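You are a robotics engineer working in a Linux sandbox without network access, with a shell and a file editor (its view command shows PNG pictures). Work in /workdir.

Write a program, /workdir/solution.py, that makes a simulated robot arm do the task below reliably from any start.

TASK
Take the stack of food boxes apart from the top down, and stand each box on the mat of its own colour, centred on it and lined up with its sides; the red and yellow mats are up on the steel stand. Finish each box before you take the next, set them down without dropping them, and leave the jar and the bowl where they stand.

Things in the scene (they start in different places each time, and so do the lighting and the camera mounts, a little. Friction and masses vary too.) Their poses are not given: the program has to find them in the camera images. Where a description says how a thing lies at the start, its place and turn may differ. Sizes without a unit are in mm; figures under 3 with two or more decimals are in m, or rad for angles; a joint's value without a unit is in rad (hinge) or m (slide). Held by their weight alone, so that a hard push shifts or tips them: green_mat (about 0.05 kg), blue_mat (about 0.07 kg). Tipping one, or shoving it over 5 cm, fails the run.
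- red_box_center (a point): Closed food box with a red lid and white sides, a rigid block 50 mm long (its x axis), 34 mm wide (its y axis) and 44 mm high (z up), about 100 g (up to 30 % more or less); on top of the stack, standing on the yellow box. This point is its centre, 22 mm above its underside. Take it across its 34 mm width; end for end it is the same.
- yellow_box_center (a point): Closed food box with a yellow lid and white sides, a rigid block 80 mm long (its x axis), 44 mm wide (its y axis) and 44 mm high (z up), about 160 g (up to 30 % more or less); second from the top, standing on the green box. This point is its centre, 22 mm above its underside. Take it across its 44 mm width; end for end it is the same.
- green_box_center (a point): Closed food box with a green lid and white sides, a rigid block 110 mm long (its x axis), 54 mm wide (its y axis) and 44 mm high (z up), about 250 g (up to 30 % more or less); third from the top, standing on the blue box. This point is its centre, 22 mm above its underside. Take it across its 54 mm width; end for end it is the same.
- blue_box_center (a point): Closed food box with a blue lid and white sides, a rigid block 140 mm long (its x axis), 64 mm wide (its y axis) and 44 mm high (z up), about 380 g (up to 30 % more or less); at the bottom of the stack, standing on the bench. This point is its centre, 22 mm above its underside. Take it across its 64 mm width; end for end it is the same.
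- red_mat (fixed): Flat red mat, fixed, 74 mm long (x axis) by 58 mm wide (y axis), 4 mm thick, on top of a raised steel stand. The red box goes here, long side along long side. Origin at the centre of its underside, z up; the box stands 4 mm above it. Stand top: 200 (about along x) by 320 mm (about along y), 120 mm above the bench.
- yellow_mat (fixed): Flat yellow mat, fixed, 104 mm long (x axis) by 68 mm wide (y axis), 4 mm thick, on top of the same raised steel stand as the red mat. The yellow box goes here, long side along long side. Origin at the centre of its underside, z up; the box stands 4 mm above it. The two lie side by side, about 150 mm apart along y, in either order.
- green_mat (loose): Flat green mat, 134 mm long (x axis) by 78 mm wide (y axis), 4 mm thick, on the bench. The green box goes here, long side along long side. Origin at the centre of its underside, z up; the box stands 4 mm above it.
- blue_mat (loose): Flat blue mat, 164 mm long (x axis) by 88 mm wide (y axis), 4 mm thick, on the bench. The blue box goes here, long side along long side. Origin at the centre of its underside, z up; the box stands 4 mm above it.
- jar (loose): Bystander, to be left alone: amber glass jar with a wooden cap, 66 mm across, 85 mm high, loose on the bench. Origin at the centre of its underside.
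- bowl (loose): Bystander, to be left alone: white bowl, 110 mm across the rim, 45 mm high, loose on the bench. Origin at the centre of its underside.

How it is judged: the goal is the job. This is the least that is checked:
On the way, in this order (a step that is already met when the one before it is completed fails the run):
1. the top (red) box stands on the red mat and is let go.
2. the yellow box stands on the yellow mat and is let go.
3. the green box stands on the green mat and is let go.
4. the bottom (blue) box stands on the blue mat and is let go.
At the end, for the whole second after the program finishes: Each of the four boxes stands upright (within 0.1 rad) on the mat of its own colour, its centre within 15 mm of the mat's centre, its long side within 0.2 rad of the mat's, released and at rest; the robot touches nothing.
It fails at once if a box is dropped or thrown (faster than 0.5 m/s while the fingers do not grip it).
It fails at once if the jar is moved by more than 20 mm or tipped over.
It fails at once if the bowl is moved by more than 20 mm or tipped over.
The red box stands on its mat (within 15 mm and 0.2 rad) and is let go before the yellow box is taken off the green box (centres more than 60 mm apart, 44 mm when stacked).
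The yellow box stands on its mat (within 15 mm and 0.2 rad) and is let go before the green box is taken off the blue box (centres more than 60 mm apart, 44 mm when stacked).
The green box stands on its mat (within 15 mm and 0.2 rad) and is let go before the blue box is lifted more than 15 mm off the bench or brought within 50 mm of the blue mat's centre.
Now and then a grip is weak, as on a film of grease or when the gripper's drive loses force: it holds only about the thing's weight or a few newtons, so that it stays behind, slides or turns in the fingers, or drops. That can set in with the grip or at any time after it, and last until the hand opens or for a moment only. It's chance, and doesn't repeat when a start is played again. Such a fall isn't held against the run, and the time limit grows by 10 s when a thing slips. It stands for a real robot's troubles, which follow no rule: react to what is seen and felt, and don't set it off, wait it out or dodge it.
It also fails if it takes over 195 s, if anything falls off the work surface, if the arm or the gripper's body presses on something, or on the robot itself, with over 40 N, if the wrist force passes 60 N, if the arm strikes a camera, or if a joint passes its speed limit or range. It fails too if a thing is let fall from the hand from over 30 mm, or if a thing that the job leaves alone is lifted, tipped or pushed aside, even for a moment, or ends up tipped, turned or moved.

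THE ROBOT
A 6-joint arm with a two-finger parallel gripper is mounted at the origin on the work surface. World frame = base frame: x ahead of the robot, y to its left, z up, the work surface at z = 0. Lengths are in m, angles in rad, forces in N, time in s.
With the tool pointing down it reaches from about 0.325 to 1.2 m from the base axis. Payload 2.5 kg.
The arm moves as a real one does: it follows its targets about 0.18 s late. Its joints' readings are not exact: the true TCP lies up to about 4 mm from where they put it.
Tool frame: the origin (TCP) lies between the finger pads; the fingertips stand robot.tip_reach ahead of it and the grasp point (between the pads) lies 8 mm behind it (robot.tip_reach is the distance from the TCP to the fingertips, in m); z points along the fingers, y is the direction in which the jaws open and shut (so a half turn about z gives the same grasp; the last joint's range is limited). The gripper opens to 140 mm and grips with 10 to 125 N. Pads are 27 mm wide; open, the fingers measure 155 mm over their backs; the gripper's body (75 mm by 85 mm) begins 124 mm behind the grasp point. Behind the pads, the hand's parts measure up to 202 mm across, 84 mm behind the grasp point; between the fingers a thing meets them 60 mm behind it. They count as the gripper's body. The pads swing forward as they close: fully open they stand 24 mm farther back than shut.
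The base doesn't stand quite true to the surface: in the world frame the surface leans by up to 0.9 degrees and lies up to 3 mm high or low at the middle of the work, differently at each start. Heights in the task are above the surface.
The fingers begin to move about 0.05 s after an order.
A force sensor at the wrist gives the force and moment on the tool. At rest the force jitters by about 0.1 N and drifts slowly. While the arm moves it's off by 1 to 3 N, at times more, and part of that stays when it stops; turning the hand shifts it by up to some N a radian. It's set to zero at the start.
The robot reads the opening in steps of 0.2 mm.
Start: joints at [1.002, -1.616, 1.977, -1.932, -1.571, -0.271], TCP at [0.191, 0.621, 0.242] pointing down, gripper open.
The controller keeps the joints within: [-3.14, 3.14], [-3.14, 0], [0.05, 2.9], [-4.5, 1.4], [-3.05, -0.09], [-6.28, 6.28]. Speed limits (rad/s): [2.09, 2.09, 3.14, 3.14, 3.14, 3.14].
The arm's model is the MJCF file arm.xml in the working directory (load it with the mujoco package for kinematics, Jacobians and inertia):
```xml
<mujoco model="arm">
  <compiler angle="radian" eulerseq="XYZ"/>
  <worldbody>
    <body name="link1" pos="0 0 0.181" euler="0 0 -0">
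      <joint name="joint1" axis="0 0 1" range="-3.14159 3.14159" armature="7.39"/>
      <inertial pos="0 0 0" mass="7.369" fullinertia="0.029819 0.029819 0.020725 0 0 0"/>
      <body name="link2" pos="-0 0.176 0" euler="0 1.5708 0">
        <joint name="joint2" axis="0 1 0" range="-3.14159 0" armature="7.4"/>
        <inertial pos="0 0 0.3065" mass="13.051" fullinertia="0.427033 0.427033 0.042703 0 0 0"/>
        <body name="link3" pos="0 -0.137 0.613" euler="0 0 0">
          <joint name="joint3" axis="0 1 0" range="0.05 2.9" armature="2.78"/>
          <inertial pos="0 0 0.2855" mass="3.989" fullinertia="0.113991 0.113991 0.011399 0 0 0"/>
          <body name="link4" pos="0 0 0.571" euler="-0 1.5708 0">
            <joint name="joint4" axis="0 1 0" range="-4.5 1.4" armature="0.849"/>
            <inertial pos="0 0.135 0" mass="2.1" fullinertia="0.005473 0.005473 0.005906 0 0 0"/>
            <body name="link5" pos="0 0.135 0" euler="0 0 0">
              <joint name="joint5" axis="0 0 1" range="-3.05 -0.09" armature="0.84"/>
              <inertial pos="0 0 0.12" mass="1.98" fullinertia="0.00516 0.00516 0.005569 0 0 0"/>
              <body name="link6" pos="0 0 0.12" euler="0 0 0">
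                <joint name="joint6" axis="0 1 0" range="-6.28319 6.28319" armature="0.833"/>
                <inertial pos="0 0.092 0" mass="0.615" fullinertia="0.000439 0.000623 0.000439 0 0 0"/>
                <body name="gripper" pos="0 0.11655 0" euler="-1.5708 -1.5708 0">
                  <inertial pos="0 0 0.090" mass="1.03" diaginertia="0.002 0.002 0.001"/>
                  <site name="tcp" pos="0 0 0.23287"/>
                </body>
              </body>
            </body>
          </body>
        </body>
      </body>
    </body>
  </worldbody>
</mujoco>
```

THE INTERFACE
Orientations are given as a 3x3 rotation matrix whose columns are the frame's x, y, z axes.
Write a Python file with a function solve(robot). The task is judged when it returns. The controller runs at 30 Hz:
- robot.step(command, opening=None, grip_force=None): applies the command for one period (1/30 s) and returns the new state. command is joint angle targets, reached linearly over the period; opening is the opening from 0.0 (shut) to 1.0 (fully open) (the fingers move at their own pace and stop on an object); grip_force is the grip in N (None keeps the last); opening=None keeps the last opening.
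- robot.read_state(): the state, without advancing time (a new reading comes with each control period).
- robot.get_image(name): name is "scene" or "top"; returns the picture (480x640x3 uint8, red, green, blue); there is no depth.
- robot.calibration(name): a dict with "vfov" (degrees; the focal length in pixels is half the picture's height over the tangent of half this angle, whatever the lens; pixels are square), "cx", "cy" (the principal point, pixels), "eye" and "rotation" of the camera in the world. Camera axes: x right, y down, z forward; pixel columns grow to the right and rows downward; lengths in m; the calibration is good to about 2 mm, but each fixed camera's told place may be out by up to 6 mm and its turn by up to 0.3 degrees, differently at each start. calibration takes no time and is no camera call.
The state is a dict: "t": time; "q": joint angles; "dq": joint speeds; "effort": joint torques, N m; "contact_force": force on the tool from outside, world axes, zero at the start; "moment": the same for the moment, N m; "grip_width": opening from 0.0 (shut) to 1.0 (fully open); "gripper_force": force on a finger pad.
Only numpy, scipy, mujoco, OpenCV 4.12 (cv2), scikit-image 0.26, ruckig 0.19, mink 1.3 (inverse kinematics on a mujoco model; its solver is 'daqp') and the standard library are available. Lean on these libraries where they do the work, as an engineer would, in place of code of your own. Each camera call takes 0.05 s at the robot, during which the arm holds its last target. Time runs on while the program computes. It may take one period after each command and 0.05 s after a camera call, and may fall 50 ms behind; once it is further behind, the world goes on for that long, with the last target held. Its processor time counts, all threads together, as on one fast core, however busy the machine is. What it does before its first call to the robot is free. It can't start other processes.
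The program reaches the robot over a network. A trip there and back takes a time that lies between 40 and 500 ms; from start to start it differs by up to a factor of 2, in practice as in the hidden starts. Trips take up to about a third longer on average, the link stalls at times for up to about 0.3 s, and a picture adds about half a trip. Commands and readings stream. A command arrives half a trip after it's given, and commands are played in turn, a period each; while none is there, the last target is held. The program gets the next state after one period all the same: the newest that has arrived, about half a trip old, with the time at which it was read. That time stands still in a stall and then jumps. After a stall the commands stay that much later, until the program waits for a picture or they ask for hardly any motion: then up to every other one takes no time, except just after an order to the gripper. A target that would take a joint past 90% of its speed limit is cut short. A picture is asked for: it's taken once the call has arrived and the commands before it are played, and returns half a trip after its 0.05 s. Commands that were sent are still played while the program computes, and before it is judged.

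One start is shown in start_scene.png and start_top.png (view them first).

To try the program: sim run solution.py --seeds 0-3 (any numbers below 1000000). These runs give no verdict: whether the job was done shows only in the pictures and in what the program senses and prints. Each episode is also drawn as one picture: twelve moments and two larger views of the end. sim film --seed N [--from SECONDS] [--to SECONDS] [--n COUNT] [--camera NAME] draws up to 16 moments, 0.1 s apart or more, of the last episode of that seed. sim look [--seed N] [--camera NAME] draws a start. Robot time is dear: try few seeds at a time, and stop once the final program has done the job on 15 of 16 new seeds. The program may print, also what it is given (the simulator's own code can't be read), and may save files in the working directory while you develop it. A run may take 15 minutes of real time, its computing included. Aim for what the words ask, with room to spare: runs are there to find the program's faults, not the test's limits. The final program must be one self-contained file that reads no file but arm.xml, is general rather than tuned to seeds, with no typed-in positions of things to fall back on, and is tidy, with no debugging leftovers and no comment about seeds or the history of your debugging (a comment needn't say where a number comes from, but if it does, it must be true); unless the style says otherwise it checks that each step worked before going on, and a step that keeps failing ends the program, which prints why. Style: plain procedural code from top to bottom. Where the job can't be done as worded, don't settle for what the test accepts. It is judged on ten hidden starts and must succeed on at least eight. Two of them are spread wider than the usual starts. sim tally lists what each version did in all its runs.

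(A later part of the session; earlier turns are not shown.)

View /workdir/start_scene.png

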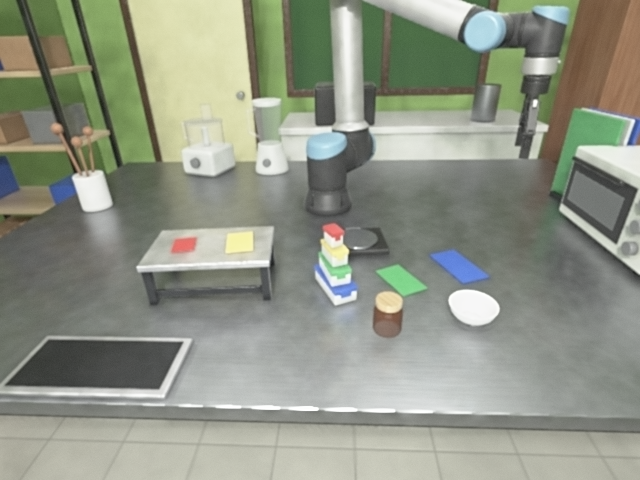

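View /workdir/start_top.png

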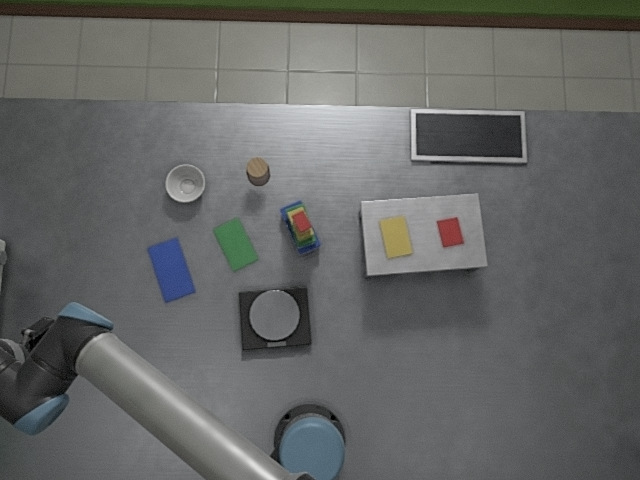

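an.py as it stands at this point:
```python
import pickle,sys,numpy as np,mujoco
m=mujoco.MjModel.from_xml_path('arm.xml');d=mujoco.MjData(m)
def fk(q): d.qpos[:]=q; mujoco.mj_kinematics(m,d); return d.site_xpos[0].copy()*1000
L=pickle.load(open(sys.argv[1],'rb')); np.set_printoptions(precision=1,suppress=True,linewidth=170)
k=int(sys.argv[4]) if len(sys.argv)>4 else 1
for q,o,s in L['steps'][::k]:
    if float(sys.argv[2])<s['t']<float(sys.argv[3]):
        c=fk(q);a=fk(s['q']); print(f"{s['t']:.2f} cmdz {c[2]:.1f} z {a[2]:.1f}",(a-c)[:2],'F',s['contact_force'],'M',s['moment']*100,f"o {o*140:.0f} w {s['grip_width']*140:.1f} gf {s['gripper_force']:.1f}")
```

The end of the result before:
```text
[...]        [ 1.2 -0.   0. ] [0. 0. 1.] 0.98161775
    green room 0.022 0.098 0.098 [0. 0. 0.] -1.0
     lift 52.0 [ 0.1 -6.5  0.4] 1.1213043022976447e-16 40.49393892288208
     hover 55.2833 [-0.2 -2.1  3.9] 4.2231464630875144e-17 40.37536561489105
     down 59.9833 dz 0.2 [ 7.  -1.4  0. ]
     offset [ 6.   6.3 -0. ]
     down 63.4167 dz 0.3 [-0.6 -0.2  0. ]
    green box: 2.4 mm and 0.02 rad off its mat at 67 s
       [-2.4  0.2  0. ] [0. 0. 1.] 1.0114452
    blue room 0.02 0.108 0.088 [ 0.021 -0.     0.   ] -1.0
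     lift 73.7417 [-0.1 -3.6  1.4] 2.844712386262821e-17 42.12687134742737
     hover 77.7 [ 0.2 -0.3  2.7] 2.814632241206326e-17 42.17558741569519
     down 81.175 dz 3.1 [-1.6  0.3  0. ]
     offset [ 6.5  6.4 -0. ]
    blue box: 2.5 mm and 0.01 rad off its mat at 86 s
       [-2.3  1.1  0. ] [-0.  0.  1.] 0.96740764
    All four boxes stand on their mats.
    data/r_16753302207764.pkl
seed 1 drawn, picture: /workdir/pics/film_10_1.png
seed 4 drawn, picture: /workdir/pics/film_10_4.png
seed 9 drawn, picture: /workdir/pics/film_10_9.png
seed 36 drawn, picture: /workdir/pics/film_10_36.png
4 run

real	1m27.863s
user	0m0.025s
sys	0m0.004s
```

```bash
cd /workdir; python3 an.py data/r_16766329342432.pkl 14 20.5 3 | cut -c1-120; echo; python3 an.py data/r_16766329342432.pkl 47.5 51.5 3| cut -c1-120; echo;  python3 an.py data/r_16759481190714.pkl 36.5 40 3| cut -c1-120; echo; python3 an.py data/r_16769029444043.pkl 12.5 19 3| cut -c1-120; python3 ih.py data/r_16766329342432.pkl data/r_16759481190714.pkl >/dev/null
```

View /workdir/z.png

View /workdir/pics/film_10_36.png

```text
14.45 cmdz 171.5 z 171.5 [ 0.1 -0.5] F [ 0.2  1.  -0.8] M [-0.3 -3.   1.6] o 0 w 32.5 gf 47.2
14.55 cmdz 171.5 z 171.5 [ 0.4 -1.6] F [ 0.2  0.8 -0.8] M [ 0.9 -2.9 -0.4] o 0 w 32.5 gf 47.2
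14.62 cmdz 171.5 z 171.5 [ 0.4 -1.5] F [ 0.   0.7 -0.8] M [-2.3 -4.4 -0. ] o 0 w 32.5 gf 47.2
14.74 cmdz 170.2 z 171.5 [ 0.2 -0.9] F [ 0.1  0.9 -0.7] M [ 0.1 -4.8  1.4] o 0 w 32.5 gf 47.2
14.82 cmdz 165.7 z 171.5 [ 0.1 -0.4] F [ 0.1  0.8 -0.8] M [ 1.9 -3.2  0.6] o 0 w 32.5 gf 47.2
14.94 cmdz 159.1 z 171.2 [ 0.1 -0.1] F [ 0.2  0.8 -0.7] M [ 0.3 -2.6  1.3] o 0 w 32.5 gf 47.2
15.03 cmdz 153.6 z 169.6 [ 0.2 -0.1] F [ 0.3  0.8 -0.7] M [-0.8 -2.7  1.8] o 0 w 32.5 gf 47.2
15.14 cmdz 151.3 z 165.5 [ 0.2 -0. ] F [ 0.2  1.  -0.4] M [-1.  -2.4 -0.3] o 0 w 32.5 gf 47.2
15.23 cmdz 151.1 z 160.7 [ 0.1 -0. ] F [ 0.2  1.2 -0.7] M [-0.6 -2.6  0.3] o 0 w 32.5 gf 47.2
15.34 cmdz 151.1 z 155.4 [-0.   0.1] F [ 0.6  0.6 -1.3] M [-1.  -3.1 -1.4] o 0 w 32.5 gf 47.2
15.43 cmdz 151.1 z 152.9 [-0.1  0.1] F [ 0.3  1.  -1.3] M [ 0.3 -3.3  0.4] o 0 w 32.5 gf 47.2
15.54 cmdz 151.1 z 151.5 [-0.1  0.1] F [ 0.1  0.8 -1.1] M [-0.2 -4.2  0.5] o 0 w 32.5 gf 47.2
15.64 cmdz 150.7 z 151.2 [-0.1  0.1] F [ 0.1  0.9 -0.8] M [-0.  -5.6 -0.1] o 0 w 32.5 gf 47.2
15.75 cmdz 150.1 z 151.1 [-0.   0.1] F [ 0.1  0.9 -0.6] M [ 1.4 -4.2  0.8] o 0 w 32.5 gf 47.2
15.84 cmdz 149.5 z 151.0 [-0.  0.] F [ 0.1  0.8 -0.7] M [ 0.3 -3.7 -0.1] o 0 w 32.5 gf 47.2
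15.93 cmdz 149.3 z 150.7 [-0.  0.] F [ 0.3  0.9 -0.8] M [ 0.9 -2.6  1.8] o 0 w 32.5 gf 47.2
16.03 cmdz 149.1 z 150.3 [ 0.1 -0. ] F [-0.3  2.   4.5] M [39.1 28.2 -3.4] o 0 w 32.5 gf 47.6
16.14 cmdz 149.9 z 150.2 [ 0.2 -0.2] F [-0.9  2.6  8.6] M [63.4 64.4 -4.2] o 0 w 32.5 gf 48.0
16.25 cmdz 150.5 z 150.1 [ 0.3 -0.4] F [-1.6  3.1 11.5] M [78.6 85.8 -5.9] o 0 w 32.5 gf 48.4
16.34 cmdz 150.5 z 150.2 [ 0.4 -0.4] F [-1.6  2.8 10.3] M [60.6 89.8 -4.3] o 0 w 32.5 gf 48.4
16.44 cmdz 150.5 z 150.4 [ 0.2 -0.4] F [-0.1 -0.2  2.8] M [-38.5   9.    4.7] o 0 w 32.5 gf 47.6
16.55 cmdz 150.5 z 150.5 [ 0.1 -0.2] F [0.4 0.6 0.5] M [-14.4  -7.5   1.9] o 0 w 32.5 gf 47.4
16.65 cmdz 150.5 z 150.5 [ 0.  -0.1] F [0.3 0.6 0.3] M [-8.5 -7.5  1.3] o 0 w 32.5 gf 47.3
17.01 cmdz 150.6 z 150.5 [ 0. -0.] F [0.2 0.6 0. ] M [-8.8 -7.7 -0.3] o 0 w 32.5 gf 47.3
17.12 cmdz 152.6 z 150.5 [-0. -0.] F [ 0.2  0.4 -0. ] M [-7.7 -7.5  1.5] o 0 w 32.5 gf 47.3
17.21 cmdz 155.0 z 150.5 [-0. -0.] F [ 0.2  0.6 -0.3] M [-7.3 -4.8  1.4] o 0 w 32.5 gf 47.3
17.32 cmdz 155.5 z 150.9 [-0.1  0.1] F [-0.   0.9 -1.2] M [-0.1 -3.7  0.5] o 0 w 32.5 gf 47.3
17.41 cmdz 155.5 z 152.4 [-0.6 -0.2] F [ 0.3  1.1 -0.8] M [ 0.3 -4.5  0.9] o 0 w 32.5 gf 47.3
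17.52 cmdz 155.4 z 154.2 [-3.5 -1.8] F [ 0.1  0.7 -0.5] M [-1.5 -4.5 -0.9] o 0 w 32.5 gf 47.3
17.60 cmdz 155.4 z 155.0 [-7.5 -4. ] F [ 0.   0.7 -0.9] M [ 0.3 -1.9  0.9] o 0 w 32.5 gf 47.3
17.71 cmdz 155.4 z 155.3 [-9.1 -4.9] F [-0.3  0.8 -1. ] M [-1.2  0.5  1.6] o 0 w 32.5 gf 47.3
17.81 cmdz 155.4 z 155.3 [-7.  -3.7] F [ 0.3  0.9 -0.7] M [-0.1 -1.1  0.3] o 0 w 32.5 gf 47.3
17.88 cmdz 155.4 z 155.3 [-4.6 -2.4] F [ 0.4  0.7 -0.6] M [ 1.6 -5.2  0.1] o 0 w 32.5 gf 47.3
18.02 cmdz 155.4 z 155.3 [-1.4 -0.7] F [ 0.3  0.9 -0.9] M [ 2.8 -7.1 -0.3] o 0 w 32.5 gf 47.3
18.12 cmdz 155.2 z 155.3 [-0.5 -0.2] F [ 0.3  0.8 -0.9] M [ 1.9 -6.3  0.6] o 0 w 32.5 gf 47.3
18.20 cmdz 154.6 z 155.3 [-0.2 -0. ] F [ 0.1  0.8 -1. ] M [-0.1 -3.8  2.7] o 0 w 32.5 gf 47.3
18.29 cmdz 154.0 z 155.3 [-0.1  0. ] F [ 0.   0.7 -0.9] M [ 1.6 -4.1  0. ] o 0 w 32.5 gf 47.3
18.39 cmdz 153.6 z 155.1 [-0.  0.] F [ 0.2  0.8 -0.7] M [-0.3 -3.5 -0.9] o 0 w 32.5 gf 47.3
18.50 cmdz 153.3 z 154.6 [-0.  0.] F [ 0.3  0.9 -0.9] M [ 1.  -3.1  0.2] o 0 w 32.5 gf 47.3
18.62 cmdz 153.0 z 154.0 [-0.   0.1] F [-0.1  0.9 -1. ] M [ 0.4 -1.   1.4] o 0 w 32.5 gf 47.3
18.71 cmdz 152.4 z 153.7 [-0.   0.1] F [-0.   0.7 -0.9] M [ 1.  -3.2  0.6] o 0 w 32.5 gf 47.3
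18.82 cmdz 152.0 z 153.3 [-0.  0.] F [-0.   0.6 -0.9] M [ 1.  -2.9 -0.2] o 0 w 32.5 gf 47.3
18.89 cmdz 151.7 z 153.1 [-0.  0.] F [ 0.1  0.7 -0.8] M [ 0.3 -2.5  1.2] o 0 w 32.5 gf 47.3
19.02 cmdz 151.2 z 152.5 [-0.  0.] F [ 0.2  0.5 -0.8] M [-1.3 -2.2  1.6] o 0 w 32.5 gf 47.3
19.11 cmdz 150.7 z 152.0 [-0.   0.1] F [ 0.   0.6 -0.9] M [-0.6 -1.7  1.3] o 0 w 32.5 gf 47.3
19.18 cmdz 150.2 z 151.7 [-0.  0.] F [-0.2  0.7 -1. ] M [-0.8 -2.   1.3] o 0 w 32.5 gf 47.3
19.30 cmdz 149.9 z 151.2 [-0.  0.] F [ 0.   0.7 -0.9] M [ 0.2 -4.1  0.3] o 0 w 32.5 gf 47.3
19.41 cmdz 149.4 z 150.7 [-0.  0.] F [ 0.1  0.5 -0.7] M [-1.  -3.   1.7] o 0 w 32.5 gf 47.3
19.51 cmdz 148.9 z 150.3 [-0.  0.] F [0.2 1.3 1.1] M [17.   4.8 -1.7] o 0 w 32.5 gf 47.3
19.61 cmdz 149.0 z 150.2 [ 0.1 -0.1] F [-0.7  2.   5.7] M [45.8 41.3 -4.3] o 0 w 32.5 gf 47.7
19.72 cmdz 150.1 z 150.1 [ 0.3 -0.3] F [-1.3  2.8 10.2] M [71.  79.2 -6.4] o 0 w 32.5 gf 48.2
19.82 cmdz 150.4 z 150.0 [ 0.4 -0.4] F [-1.6  2.9 12. ] M [72.1 98.4 -6.9] o 0 w 32.5 gf 48.4
19.92 cmdz 150.4 z 150.2 [ 0.3 -0.4] F [-0.8  0.5  5.6] M [-19.6  44.4   1.4] o 0 w 32.5 gf 47.9
19.98 cmdz 150.4 z 150.3 [ 0.2 -0.3] F [ 0.2 -0.   1.9] M [-30.5   0.9   2.5] o 0 w 32.5 gf 47.5
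20.12 cmdz 150.4 z 150.4 [ 0.1 -0.1] F [0.3 0.6 0.3] M [-8.3 -7.4  3. ] o 0 w 32.5 gf 47.3
20.22 cmdz 150.4 z 150.4 [ 0. -0.] F [ 0.2  0.7 -0. ] M [-6.6 -6.4  1.1] o 0 w 32.5 gf 47.3

47.84 cmdz 171.0 z 170.8 [-0.1  0.5] F [ 0.1  0.8 -1.5] M [ 0.9 -3.6  0.6] o 0 w 42.9 gf 40.7
47.91 cmdz 171.0 z 170.8 [-0.  1.] F [ 0.1  0.8 -1.4] M [ 0.8 -4.1  0.6] o 0 w 42.9 gf 40.7
48.02 cmdz 170.8 z 170.8 [-0.  1.] F [ 0.3  0.8 -1.3] M [ 1.4 -5.  -1.4] o 0 w 42.9 gf 40.7
48.15 cmdz 168.5 z 170.8 [-0.   0.6] F [ 0.4  1.  -1.5] M [ 0.6 -3.3  0.4] o 0 w 42.9 gf 40.7
48.25 cmdz 163.0 z 170.8 [0.  0.3] F [ 0.2  0.9 -1.3] M [-0.  -2.   1.7] o 0 w 42.9 gf 40.7
48.33 cmdz 156.3 z 170.3 [0.1 0.1] F [-0.   0.7 -1.2] M [ 0.6 -4.3  1.4] o 0 w 42.9 gf 40.7
48.45 cmdz 151.5 z 167.3 [0.2 0. ] F [ 0.4  0.8 -1.4] M [ 0.2 -3.3  1.2] o 0 w 42.9 gf 40.7
48.53 cmdz 150.1 z 163.1 [0.1 0. ] F [ 0.3  1.2 -1.8] M [-0.4 -5.3 -1.4] o 0 w 42.9 gf 40.7
48.65 cmdz 150.0 z 156.7 [-0.   0.1] F [ 0.4  0.7 -1.8] M [ 0.1 -3.8  0.4] o 0 w 42.9 gf 40.7
48.73 cmdz 150.0 z 153.2 [-0.1  0.1] F [ 0.2  0.7 -1.6] M [-2.4 -3.1  0.2] o 0 w 42.9 gf 40.7
48.84 cmdz 150.0 z 150.9 [-0.2  0.1] F [-0.   0.9 -1.7] M [ 1.1 -3.9  0.8] o 0 w 42.9 gf 40.7
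48.92 cmdz 149.8 z 150.2 [-0.1  0.1] F [-0.   0.8 -1.6] M [-0.7 -4.7  1.1] o 0 w 42.9 gf 40.7
48.92 cmdz 149.2 z 150.2 [-0.1  0.1] F [-0.   0.8 -1.6] M [-0.7 -4.7  1.1] o 0 w 42.9 gf 40.7
49.15 cmdz 148.6 z 149.9 [-0.1  0.1] F [ 0.2  0.9 -1.6] M [ 1.4 -5.   0.4] o 0 w 42.9 gf 40.7
49.21 cmdz 148.4 z 149.9 [-0.1  0.1] F [ 0.1  0.9 -1.5] M [ 0.4 -2.8  0.1] o 0 w 42.9 gf 40.7
49.33 cmdz 148.3 z 149.6 [-0.1  0.1] F [ 0.1  0.9 -1.5] M [ 0.3 -5.1  0.2] o 0 w 42.9 gf 40.7
49.45 cmdz 147.8 z 149.1 [-0.1  0.1] F [ 0.   0.9 -1.5] M [-0.  -3.2  0.4] o 0 w 42.9 gf 40.7
49.55 cmdz 147.2 z 148.6 [-0.1  0.1] F [ 0.2  0.7 -1.7] M [ 0.2 -4.2  0.8] o 0 w 42.9 gf 40.7
49.64 cmdz 146.8 z 148.2 [-0.1  0.1] F [-0.1  0.8 -1.4] M [ 0.2 -4.4  0.3] o 0 w 42.9 gf 40.7
49.74 cmdz 146.5 z 147.7 [-0.1  0.1] F [ 0.1  0.8 -1.3] M [-0.1 -3.9  0. ] o 0 w 42.9 gf 40.7
49.84 cmdz 145.9 z 147.2 [-0.1  0.1] F [ 0.3  0.7 -1.2] M [ 1.1 -4.1  1. ] o 0 w 42.9 gf 40.7
49.94 cmdz 145.4 z 146.8 [-0.1  0.1] F [ 0.1  0.8 -1.4] M [ 1.5 -3.6  1.1] o 0 w 42.9 gf 40.7
50.05 cmdz 145.1 z 146.3 [-0.1  0.1] F [ 0.1  0.8 -1.5] M [-0.2 -4.  -0.1] o 0 w 42.9 gf 40.7
50.15 cmdz 144.5 z 145.8 [-0.1  0.1] F [ 0.   0.6 -1.5] M [-0.5 -2.8 -0.4] o 0 w 42.9 gf 40.7
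50.25 cmdz 144.0 z 145.3 [-0.1  0.1] F [ 0.   0.8 -1.5] M [ 0.3 -3.3  0.3] o 0 w 42.9 gf 40.7
50.34 cmdz 143.6 z 144.9 [-0.1  0.1] F [-0.5  0.9  0.6] M [ 4.3 10.2  1.2] o 0 w 42.9 gf 41.0
50.45 cmdz 143.6 z 144.8 [ 0.2 -0.1] F [-1.7  1.8  6.4] M [25.2 43.7  1.2] o 0 w 42.9 gf 41.4
50.54 cmdz 144.7 z 144.7 [ 0.4 -0.2] F [-2.4  2.1 10.9] M [53.5 70.9  1.1] o 0 w 42.9 gf 41.9
50.65 cmdz 145.0 z 144.7 [ 0.6 -0.4] F [-3.   2.4 13.6] M [69.4 88.5  1.7] o 0 w 42.9 gf 42.2
50.73 cmdz 145.0 z 144.7 [ 0.6 -0.4] F [ 1.5 -0.   4.6] M [-16.4 -57.4   1.4] o 0 w 42.9 gf 41.4
50.84 cmdz 145.0 z 144.8 [ 0.3 -0.2] F [0.7 0.5 1. ] M [-10.  -32.5   0.2] o 0 w 42.9 gf 41.0
50.95 cmdz 145.0 z 144.9 [ 0.1 -0.1] F [ 0.4  0.5 -0. ] M [ -6.7 -17.7   1. ] o 0 w 42.9 gf 40.9
51.04 cmdz 145.0 z 144.9 [ 0. -0.] F [ 0.3  0.4 -0.3] M [ -7.3 -16.9  -0.7] o 0 w 42.9 gf 40.8
51.40 cmdz 145.0 z 144.9 [0. 0.] F [ 0.4  0.7 -0.5] M [ -7.3 -15.4   1. ] o 0 w 42.9 gf 40.8

37.05 cmdz 173.0 z 172.9 [0.1 0.7] F [-0.6  0.8 -1.2] M [-1.  -2.1  0.1] o 0 w 42.5 gf 44.5
37.14 cmdz 173.1 z 172.9 [0.7 2.9] F [-0.6  0.8 -1.2] M [-1.8 -0.9  1.3] o 0 w 42.5 gf 44.5
37.23 cmdz 173.1 z 172.9 [1.  4.1] F [-0.7  0.8 -1.2] M [ 0.1 -1.6  0.9] o 0 w 42.5 gf 44.5
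37.35 cmdz 173.0 z 172.9 [0.8 3.4] F [-0.6  0.9 -1.2] M [-0.5 -4.5 -0.1] o 0 w 42.5 gf 44.5
37.43 cmdz 171.7 z 172.9 [0.5 2.1] F [-0.7  0.8 -1.1] M [-2.4 -0.1 -1.7] o 0 w 42.5 gf 44.5
37.54 cmdz 167.3 z 172.9 [0.2 0.8] F [-0.5  0.7 -1.5] M [-2.1 -1.2  0.3] o 0 w 42.5 gf 44.5
37.65 cmdz 161.3 z 172.6 [0.1 0.3] F [-0.4  0.8 -1.1] M [-1.5 -0.4 -0.3] o 0 w 42.5 gf 44.5
37.74 cmdz 157.0 z 170.8 [0.1 0.1] F [-0.7  1.1 -0.9] M [-1.5 -2.4  1.7] o 0 w 42.5 gf 44.5
37.83 cmdz 155.9 z 167.3 [0. 0.] F [-0.3  0.7 -1.3] M [-1.6 -1.4 -1.6] o 0 w 42.5 gf 44.5
37.95 cmdz 155.9 z 161.8 [-0.   0.1] F [-0.5  0.7 -1.2] M [-1.  -2.2  0.2] o 0 w 42.5 gf 44.5
38.04 cmdz 155.9 z 158.4 [-0.1  0.2] F [-0.4  0.7 -1.8] M [-1.4 -3.3 -0.2] o 0 w 42.5 gf 44.5
38.12 cmdz 155.9 z 156.8 [-0.1  0.2] F [-0.6  0.6 -1.5] M [-0.6 -0.4  0.3] o 0 w 42.5 gf 44.5
38.25 cmdz 155.7 z 156.0 [-0.1  0.1] F [-0.5  0.7 -1.3] M [-1.2 -2.   0.6] o 0 w 42.5 gf 44.5
38.34 cmdz 155.1 z 155.8 [-0.1  0.1] F [-0.6  0.9 -1.4] M [-0.8 -2.6 -1.4] o 0 w 42.5 gf 44.5
38.41 cmdz 154.5 z 155.8 [-0.   0.1] F [-0.4  0.7 -1.3] M [-1.2 -2.4 -0.7] o 0 w 42.5 gf 44.5
38.55 cmdz 154.1 z 155.5 [-0.   0.1] F [-0.5  0.7 -1.3] M [-1.5 -3.3 -0.4] o 0 w 42.5 gf 44.5
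38.65 cmdz 153.7 z 155.0 [-0.   0.1] F [-0.7  0.7 -1.3] M [-1.9 -3.1  0.9] o 0 w 42.5 gf 44.5
38.75 cmdz 153.1 z 154.5 [-0.   0.1] F [-0.5  0.6 -1.5] M [-2.1 -1.5 -0.9] o 0 w 42.5 gf 44.5
38.84 cmdz 152.7 z 154.1 [-0.   0.1] F [-0.5  0.8 -1.3] M [-0.6 -3.7 -1.2] o 0 w 42.5 gf 44.5
38.95 cmdz 152.4 z 153.7 [ 0. -0.] F [-0.5  1.9  3.5] M [34.5 15.5 -3.7] o 0 w 42.5 gf 44.9
39.04 cmdz 153.3 z 153.6 [ 0.1 -0.2] F [-0.8  2.6  7.6] M [59.7 39.3 -6.6] o 0 w 42.5 gf 45.3
39.10 cmdz 153.9 z 153.5 [ 0.2 -0.4] F [-1.1  3.1 10.1] M [69.5 56.4 -7.9] o 0 w 42.5 gf 45.5
39.24 cmdz 153.9 z 153.5 [ 0.2 -0.6] F [-1.1  1.9  8.7] M [32.7 58.4 -4.5] o 0 w 42.5 gf 45.4
39.32 cmdz 153.9 z 153.6 [ 0.2 -0.5] F [-1.   0.3  5.3] M [-31.   37.6   0. ] o 0 w 42.5 gf 45.1
39.45 cmdz 153.9 z 153.8 [ 0.1 -0.3] F [-0.5  0.3  1. ] M [-22.    4.7   3.4] o 0 w 42.5 gf 44.7
39.55 cmdz 153.9 z 153.9 [ 0.  -0.1] F [-0.6  0.5  0. ] M [-15.   -0.    0.7] o 0 w 42.5 gf 44.6
39.88 cmdz 154.1 z 153.9 [-0. -0.] F [-0.5  0.3 -0.2] M [-11.4  -0.1   0.8] o 0 w 42.5 gf 44.6
39.98 cmdz 156.1 z 153.9 [-0. -0.] F [-0.4  0.4 -0.1] M [-12.    0.5   1.1] o 0 w 42.5 gf 44.6

12.72 cmdz 171.4 z 171.3 [-0.   0.1] F [-1.3  0.  -0.8] M [-0.3 -1.8 -0.5] o 0 w 32.9 gf 39.7
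12.82 cmdz 171.4 z 171.3 [-0.1  1.3] F [-1.3  0.2 -0.8] M [-0.8 -1.6 -1.8] o 0 w 32.9 gf 39.7
12.94 cmdz 171.4 z 171.3 [-0.2  3.8] F [-1.2  0.1 -0.7] M [ 1.2 -1.9 -1.6] o 0 w 32.9 gf 39.7
13.02 cmdz 171.4 z 171.3 [-0.3  4.2] F [-1.3  0.  -0.8] M [ 3.1 -1.2 -0.4] o 0 w 32.9 gf 39.7
13.13 cmdz 171.2 z 171.3 [-0.2  2.5] F [-1.2  0.1 -0.6] M [-0.9 -0.8 -0.1] o 0 w 32.9 gf 39.7
13.23 cmdz 168.9 z 171.3 [-0.1  1. ] F [-1.1 -0.1 -0.8] M [-3.8 -1.3  0.3] o 0 w 32.9 gf 39.7
13.34 cmdz 163.4 z 171.2 [0.  0.4] F [-1.1  0.2 -0.7] M [-1.9 -1.4  0.3] o 0 w 32.9 gf 39.7
13.44 cmdz 157.0 z 170.3 [0.1 0.1] F [-1.4 -0.2 -0.6] M [-1.4 -1.1 -0. ] o 0 w 32.9 gf 39.7
13.54 cmdz 152.9 z 167.3 [ 0.1 -0. ] F [-1.3  0.  -0.5] M [-1.8 -0.9 -0.2] o 0 w 33.6 gf 14.2
13.63 cmdz 151.8 z 162.7 [ 0.1 -0. ] F [-1.2 -0.2 -1. ] M [-1.  -1.4  1. ] o 0 w 33.6 gf 13.4
13.74 cmdz 151.8 z 157.0 [-0.   0.1] F [-0.9 -0.2 -1. ] M [-2.3 -2.1 -0.9] o 0 w 33.6 gf 13.4
13.83 cmdz 151.8 z 153.9 [-0.1  0.2] F [-0.9 -0.1 -1.5] M [-0.8 -0.1 -1.3] o 0 w 33.6 gf 13.4
13.92 cmdz 151.8 z 152.5 [-0.1  0.2] F [-1.3  0.1 -1.1] M [-1.2 -0.9 -0.7] o 0 w 33.6 gf 13.4
14.00 cmdz 151.8 z 152.0 [-0.1  0.1] F [-1.2  0.  -1. ] M [-0.5 -1.5 -0.3] o 0 w 33.6 gf 13.4
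14.13 cmdz 151.2 z 151.8 [-0.   0.1] F [-1.4  0.1 -0.9] M [-1.1 -1.8  0.2] o 0 w 33.6 gf 13.4
14.23 cmdz 150.6 z 151.7 [-0.   0.1] F [-1.2  0.  -0.8] M [-0.4 -1.5  0.8] o 0 w 33.6 gf 13.4
14.33 cmdz 150.0 z 151.4 [-0.   0.1] F [-1.3 -0.2 -0.8] M [ 0.5 -0.8 -0.4] o 0 w 33.6 gf 13.4
14.43 cmdz 149.7 z 151.0 [-0.   0.1] F [-1.3  0.1 -1.1] M [-1.7 -0.1 -0.9] o 0 w 33.6 gf 13.4
14.54 cmdz 149.2 z 150.4 [-0.   0.1] F [-1.3  0.2 -0.8] M [-2.8 -1.1 -0.1] o 0 w 33.6 gf 13.4
14.62 cmdz 148.6 z 150.0 [-0.   0.1] F [-1.3  0.2 -1. ] M [ 0.  -2.2 -0.5] o 0 w 33.6 gf 13.4
14.73 cmdz 148.1 z 149.5 [-0.   0.1] F [-1.4  0.2 -0.9] M [-0.1 -0.7  0.7] o 0 w 33.6 gf 13.4
14.83 cmdz 147.7 z 149.0 [-0.   0.1] F [-1.2  0.1 -0.9] M [-0.5  0.5 -1. ] o 0 w 33.6 gf 13.4
14.93 cmdz 147.2 z 148.5 [-0.   0.1] F [-1.3 -0.1 -0.9] M [-2.1 -0.3 -0.7] o 0 w 33.6 gf 13.4
15.03 cmdz 146.7 z 148.0 [-0.   0.1] F [-1.2 -0.1 -0.8] M [ 0.4 -0.3 -0. ] o 0 w 33.6 gf 13.4
15.13 cmdz 146.2 z 147.5 [-0.   0.1] F [-1.2 -0.1 -0.8] M [-1.1 -1.3 -0.3] o 0 w 33.6 gf 13.4
15.22 cmdz 145.8 z 147.1 [-0.   0.1] F [-1.4  0.  -1. ] M [-1.4 -0.2 -1. ] o 0 w 33.6 gf 13.4
15.32 cmdz 145.2 z 146.6 [-0.   0.1] F [-1.1 -0.1 -1. ] M [-1.  -0.8 -0.5] o 0 w 33.6 gf 13.4
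15.43 cmdz 144.7 z 146.1 [-0.   0.1] F [-1.2 -0.1 -0.7] M [-0.9 -1.3 -0.7] o 0 w 33.6 gf 13.4
15.53 cmdz 144.3 z 145.6 [-0.   0.1] F [-1.3  0.8  1.1] M [23.5  1.1 -0.6] o 0 w 33.6 gf 13.7
15.63 cmdz 144.1 z 145.3 [ 0. -0.] F [-1.4  0.6  1.3] M [22.7  0.6 -0.8] o 0 w 33.6 gf 13.4
15.73 cmdz 143.5 z 144.8 [ 0. -0.] F [-1.2  0.8  1.3] M [21.1  0.6 -0.1] o 0 w 33.6 gf 13.4
15.83 cmdz 143.1 z 144.5 [ 0. -0.] F [-1.3  0.7  1.4] M [22.5 -0.2  1. ] o 0 w 33.6 gf 13.4
15.93 cmdz 142.8 z 144.1 [ 0. -0.] F [-1.4  0.8  1.5] M [23.3 -0.5 -1.7] o 0 w 33.6 gf 13.4
16.02 cmdz 142.3 z 143.6 [ 0. -0.] F [-1.4  0.7  1.5] M [21.4 -0.1 -1.5] o 0 w 33.6 gf 13.4
16.12 cmdz 141.8 z 143.2 [ 0. -0.] F [-1.5  0.7  1.4] M [22.3  0.7 -0.1] o 0 w 33.6 gf 13.4
16.23 cmdz 141.5 z 142.8 [ 0. -0.] F [-1.6  0.8  1.5] M [23.2 -0.5 -1.7] o 0 w 33.6 gf 13.4
16.33 cmdz 141.0 z 142.4 [ 0. -0.] F [-1.3  0.7  1.6] M [23.3 -0.3 -1.1] o 0 w 33.6 gf 13.4
16.43 cmdz 140.6 z 141.9 [ 0. -0.] F [-1.3  0.7  1.6] M [22.   0.6 -1.1] o 0 w 33.6 gf 13.4
16.52 cmdz 140.2 z 141.6 [ 0. -0.] F [-1.4  0.7  1.3] M [23.6  0.6 -0.9] o 0 w 33.6 gf 13.4
16.63 cmdz 139.7 z 141.1 [ 0. -0.] F [-1.3  0.7  1.4] M [22.3  1.5 -0.5] o 0 w 33.6 gf 13.4
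16.73 cmdz 139.3 z 140.7 [ 0. -0.] F [-1.3  0.7  1.6] M [22.2 -1.3 -0.2] o 0 w 33.6 gf 13.4
16.83 cmdz 138.9 z 140.3 [ 0. -0.] F [-1.3  0.7  1.2] M [23.   1.6 -0.4] o 0 w 33.6 gf 13.4
16.93 cmdz 138.5 z 139.9 [ 0. -0.] F [-1.3  0.7  1.4] M [21.1  0.5 -0.5] o 0 w 33.6 gf 13.4
17.02 cmdz 138.1 z 139.4 [ 0.1 -0. ] F [-1.4  0.7  1.5] M [21.6 -0.7 -1.1] o 0 w 33.6 gf 13.4
17.12 cmdz 137.6 z 139.0 [ 0. -0.] F [-1.3  0.8  1.5] M [22.   0.4  0.7] o 0 w 33.6 gf 13.4
17.23 cmdz 137.4 z 138.6 [ 0. -0.] F [-1.2  0.7  1.6] M [21.6  1.9  2.1] o 0 w 33.6 gf 13.4
17.33 cmdz 137.4 z 138.1 [ 0. -0.] F [-1.5  0.7  1.2] M [22.2  0.6 -2.1] o 0 w 33.6 gf 13.4
17.43 cmdz 137.4 z 137.7 [ 0. -0.] F [-1.3  0.7  1.4] M [20.1  0.4 -0.3] o 0 w 33.6 gf 13.4
17.52 cmdz 137.4 z 137.6 [ 0. -0.] F [-1.1  0.6  1.4] M [18.  -1.1  0.8] o 0 w 33.6 gf 13.4
17.63 cmdz 137.4 z 137.5 [ 0. -0.] F [-1.2  0.8  1.4] M [20.8 -0.5 -0.5] o 0 w 33.6 gf 13.4
17.73 cmdz 137.4 z 137.4 [ 0. -0.] F [-1.3  0.7  1.5] M [21.4  1.4 -0.5] o 78 w 33.6 gf 13.4
17.82 cmdz 137.4 z 137.4 [ 0. -0.] F [-1.2  0.1  0. ] M [-1.1 -0.7 -0.7] o 78 w 39.7 gf 0.0
17.93 cmdz 137.4 z 137.4 [-0.  0.] F [-1.2  0.3  0.2] M [ 1.4 -2.1 -1.5] o 78 w 66.5 gf 0.0
18.03 cmdz 137.4 z 137.4 [ 0. -0.] F [-1.2 -0.1  0.2] M [-2.2 -1.6  0.3] o 78 w 78.1 gf 0.0
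18.12 cmdz 137.4 z 137.4 [-0. -0.] F [-1.2  0.   0.1] M [ 0.4 -2.1 -1.6] o 78 w 78.1 gf 0.0
18.23 cmdz 137.9 z 137.4 [-0.  0.] F [-1.2  0.   0.1] M [-0.1 -2.7  0.8] o 78 w 78.1 gf 0.0
18.32 cmdz 141.3 z 137.4 [-0.  0.] F [-1.3  0.1  0.2] M [-0.9 -2.3  0.4] o 78 w 78.1 gf 0.0
18.41 cmdz 148.1 z 137.5 [-0.1  0. ] F [-1.1 -0.1  0.1] M [-0.4 -1.5  0.8] o 78 w 78.1 gf 0.0
18.53 cmdz 157.6 z 139.0 [-0.2  0.1] F [-1.4  0.   0. ] M [-0.6 -2.3 -0.4] o 78 w 78.1 gf 0.0
18.63 cmdz 167.6 z 143.0 [-0.2  0.1] F [-1.1  0.1 -0.6] M [-0.8 -1.1 -0.3] o 78 w 78.1 gf 0.0
18.73 cmdz 177.0 z 149.9 [-0.2  0.1] F [-1.4 -0.5 -0.2] M [-2.  -1.5 -1.1] o 78 w 78.1 gf 0.0
18.83 cmdz 183.6 z 158.7 [-0.2  0. ] F [-1.5  0.2  0.1] M [-1.3 -2.4 -1.2] o 78 w 78.1 gf 0.0
18.94 cmdz 186.8 z 169.0 [-0.1 -0.1] F [-1.2 -0.2  0.2] M [-1.6 -2.4 -0.7] o 78 w 78.1 gf 0.0
```

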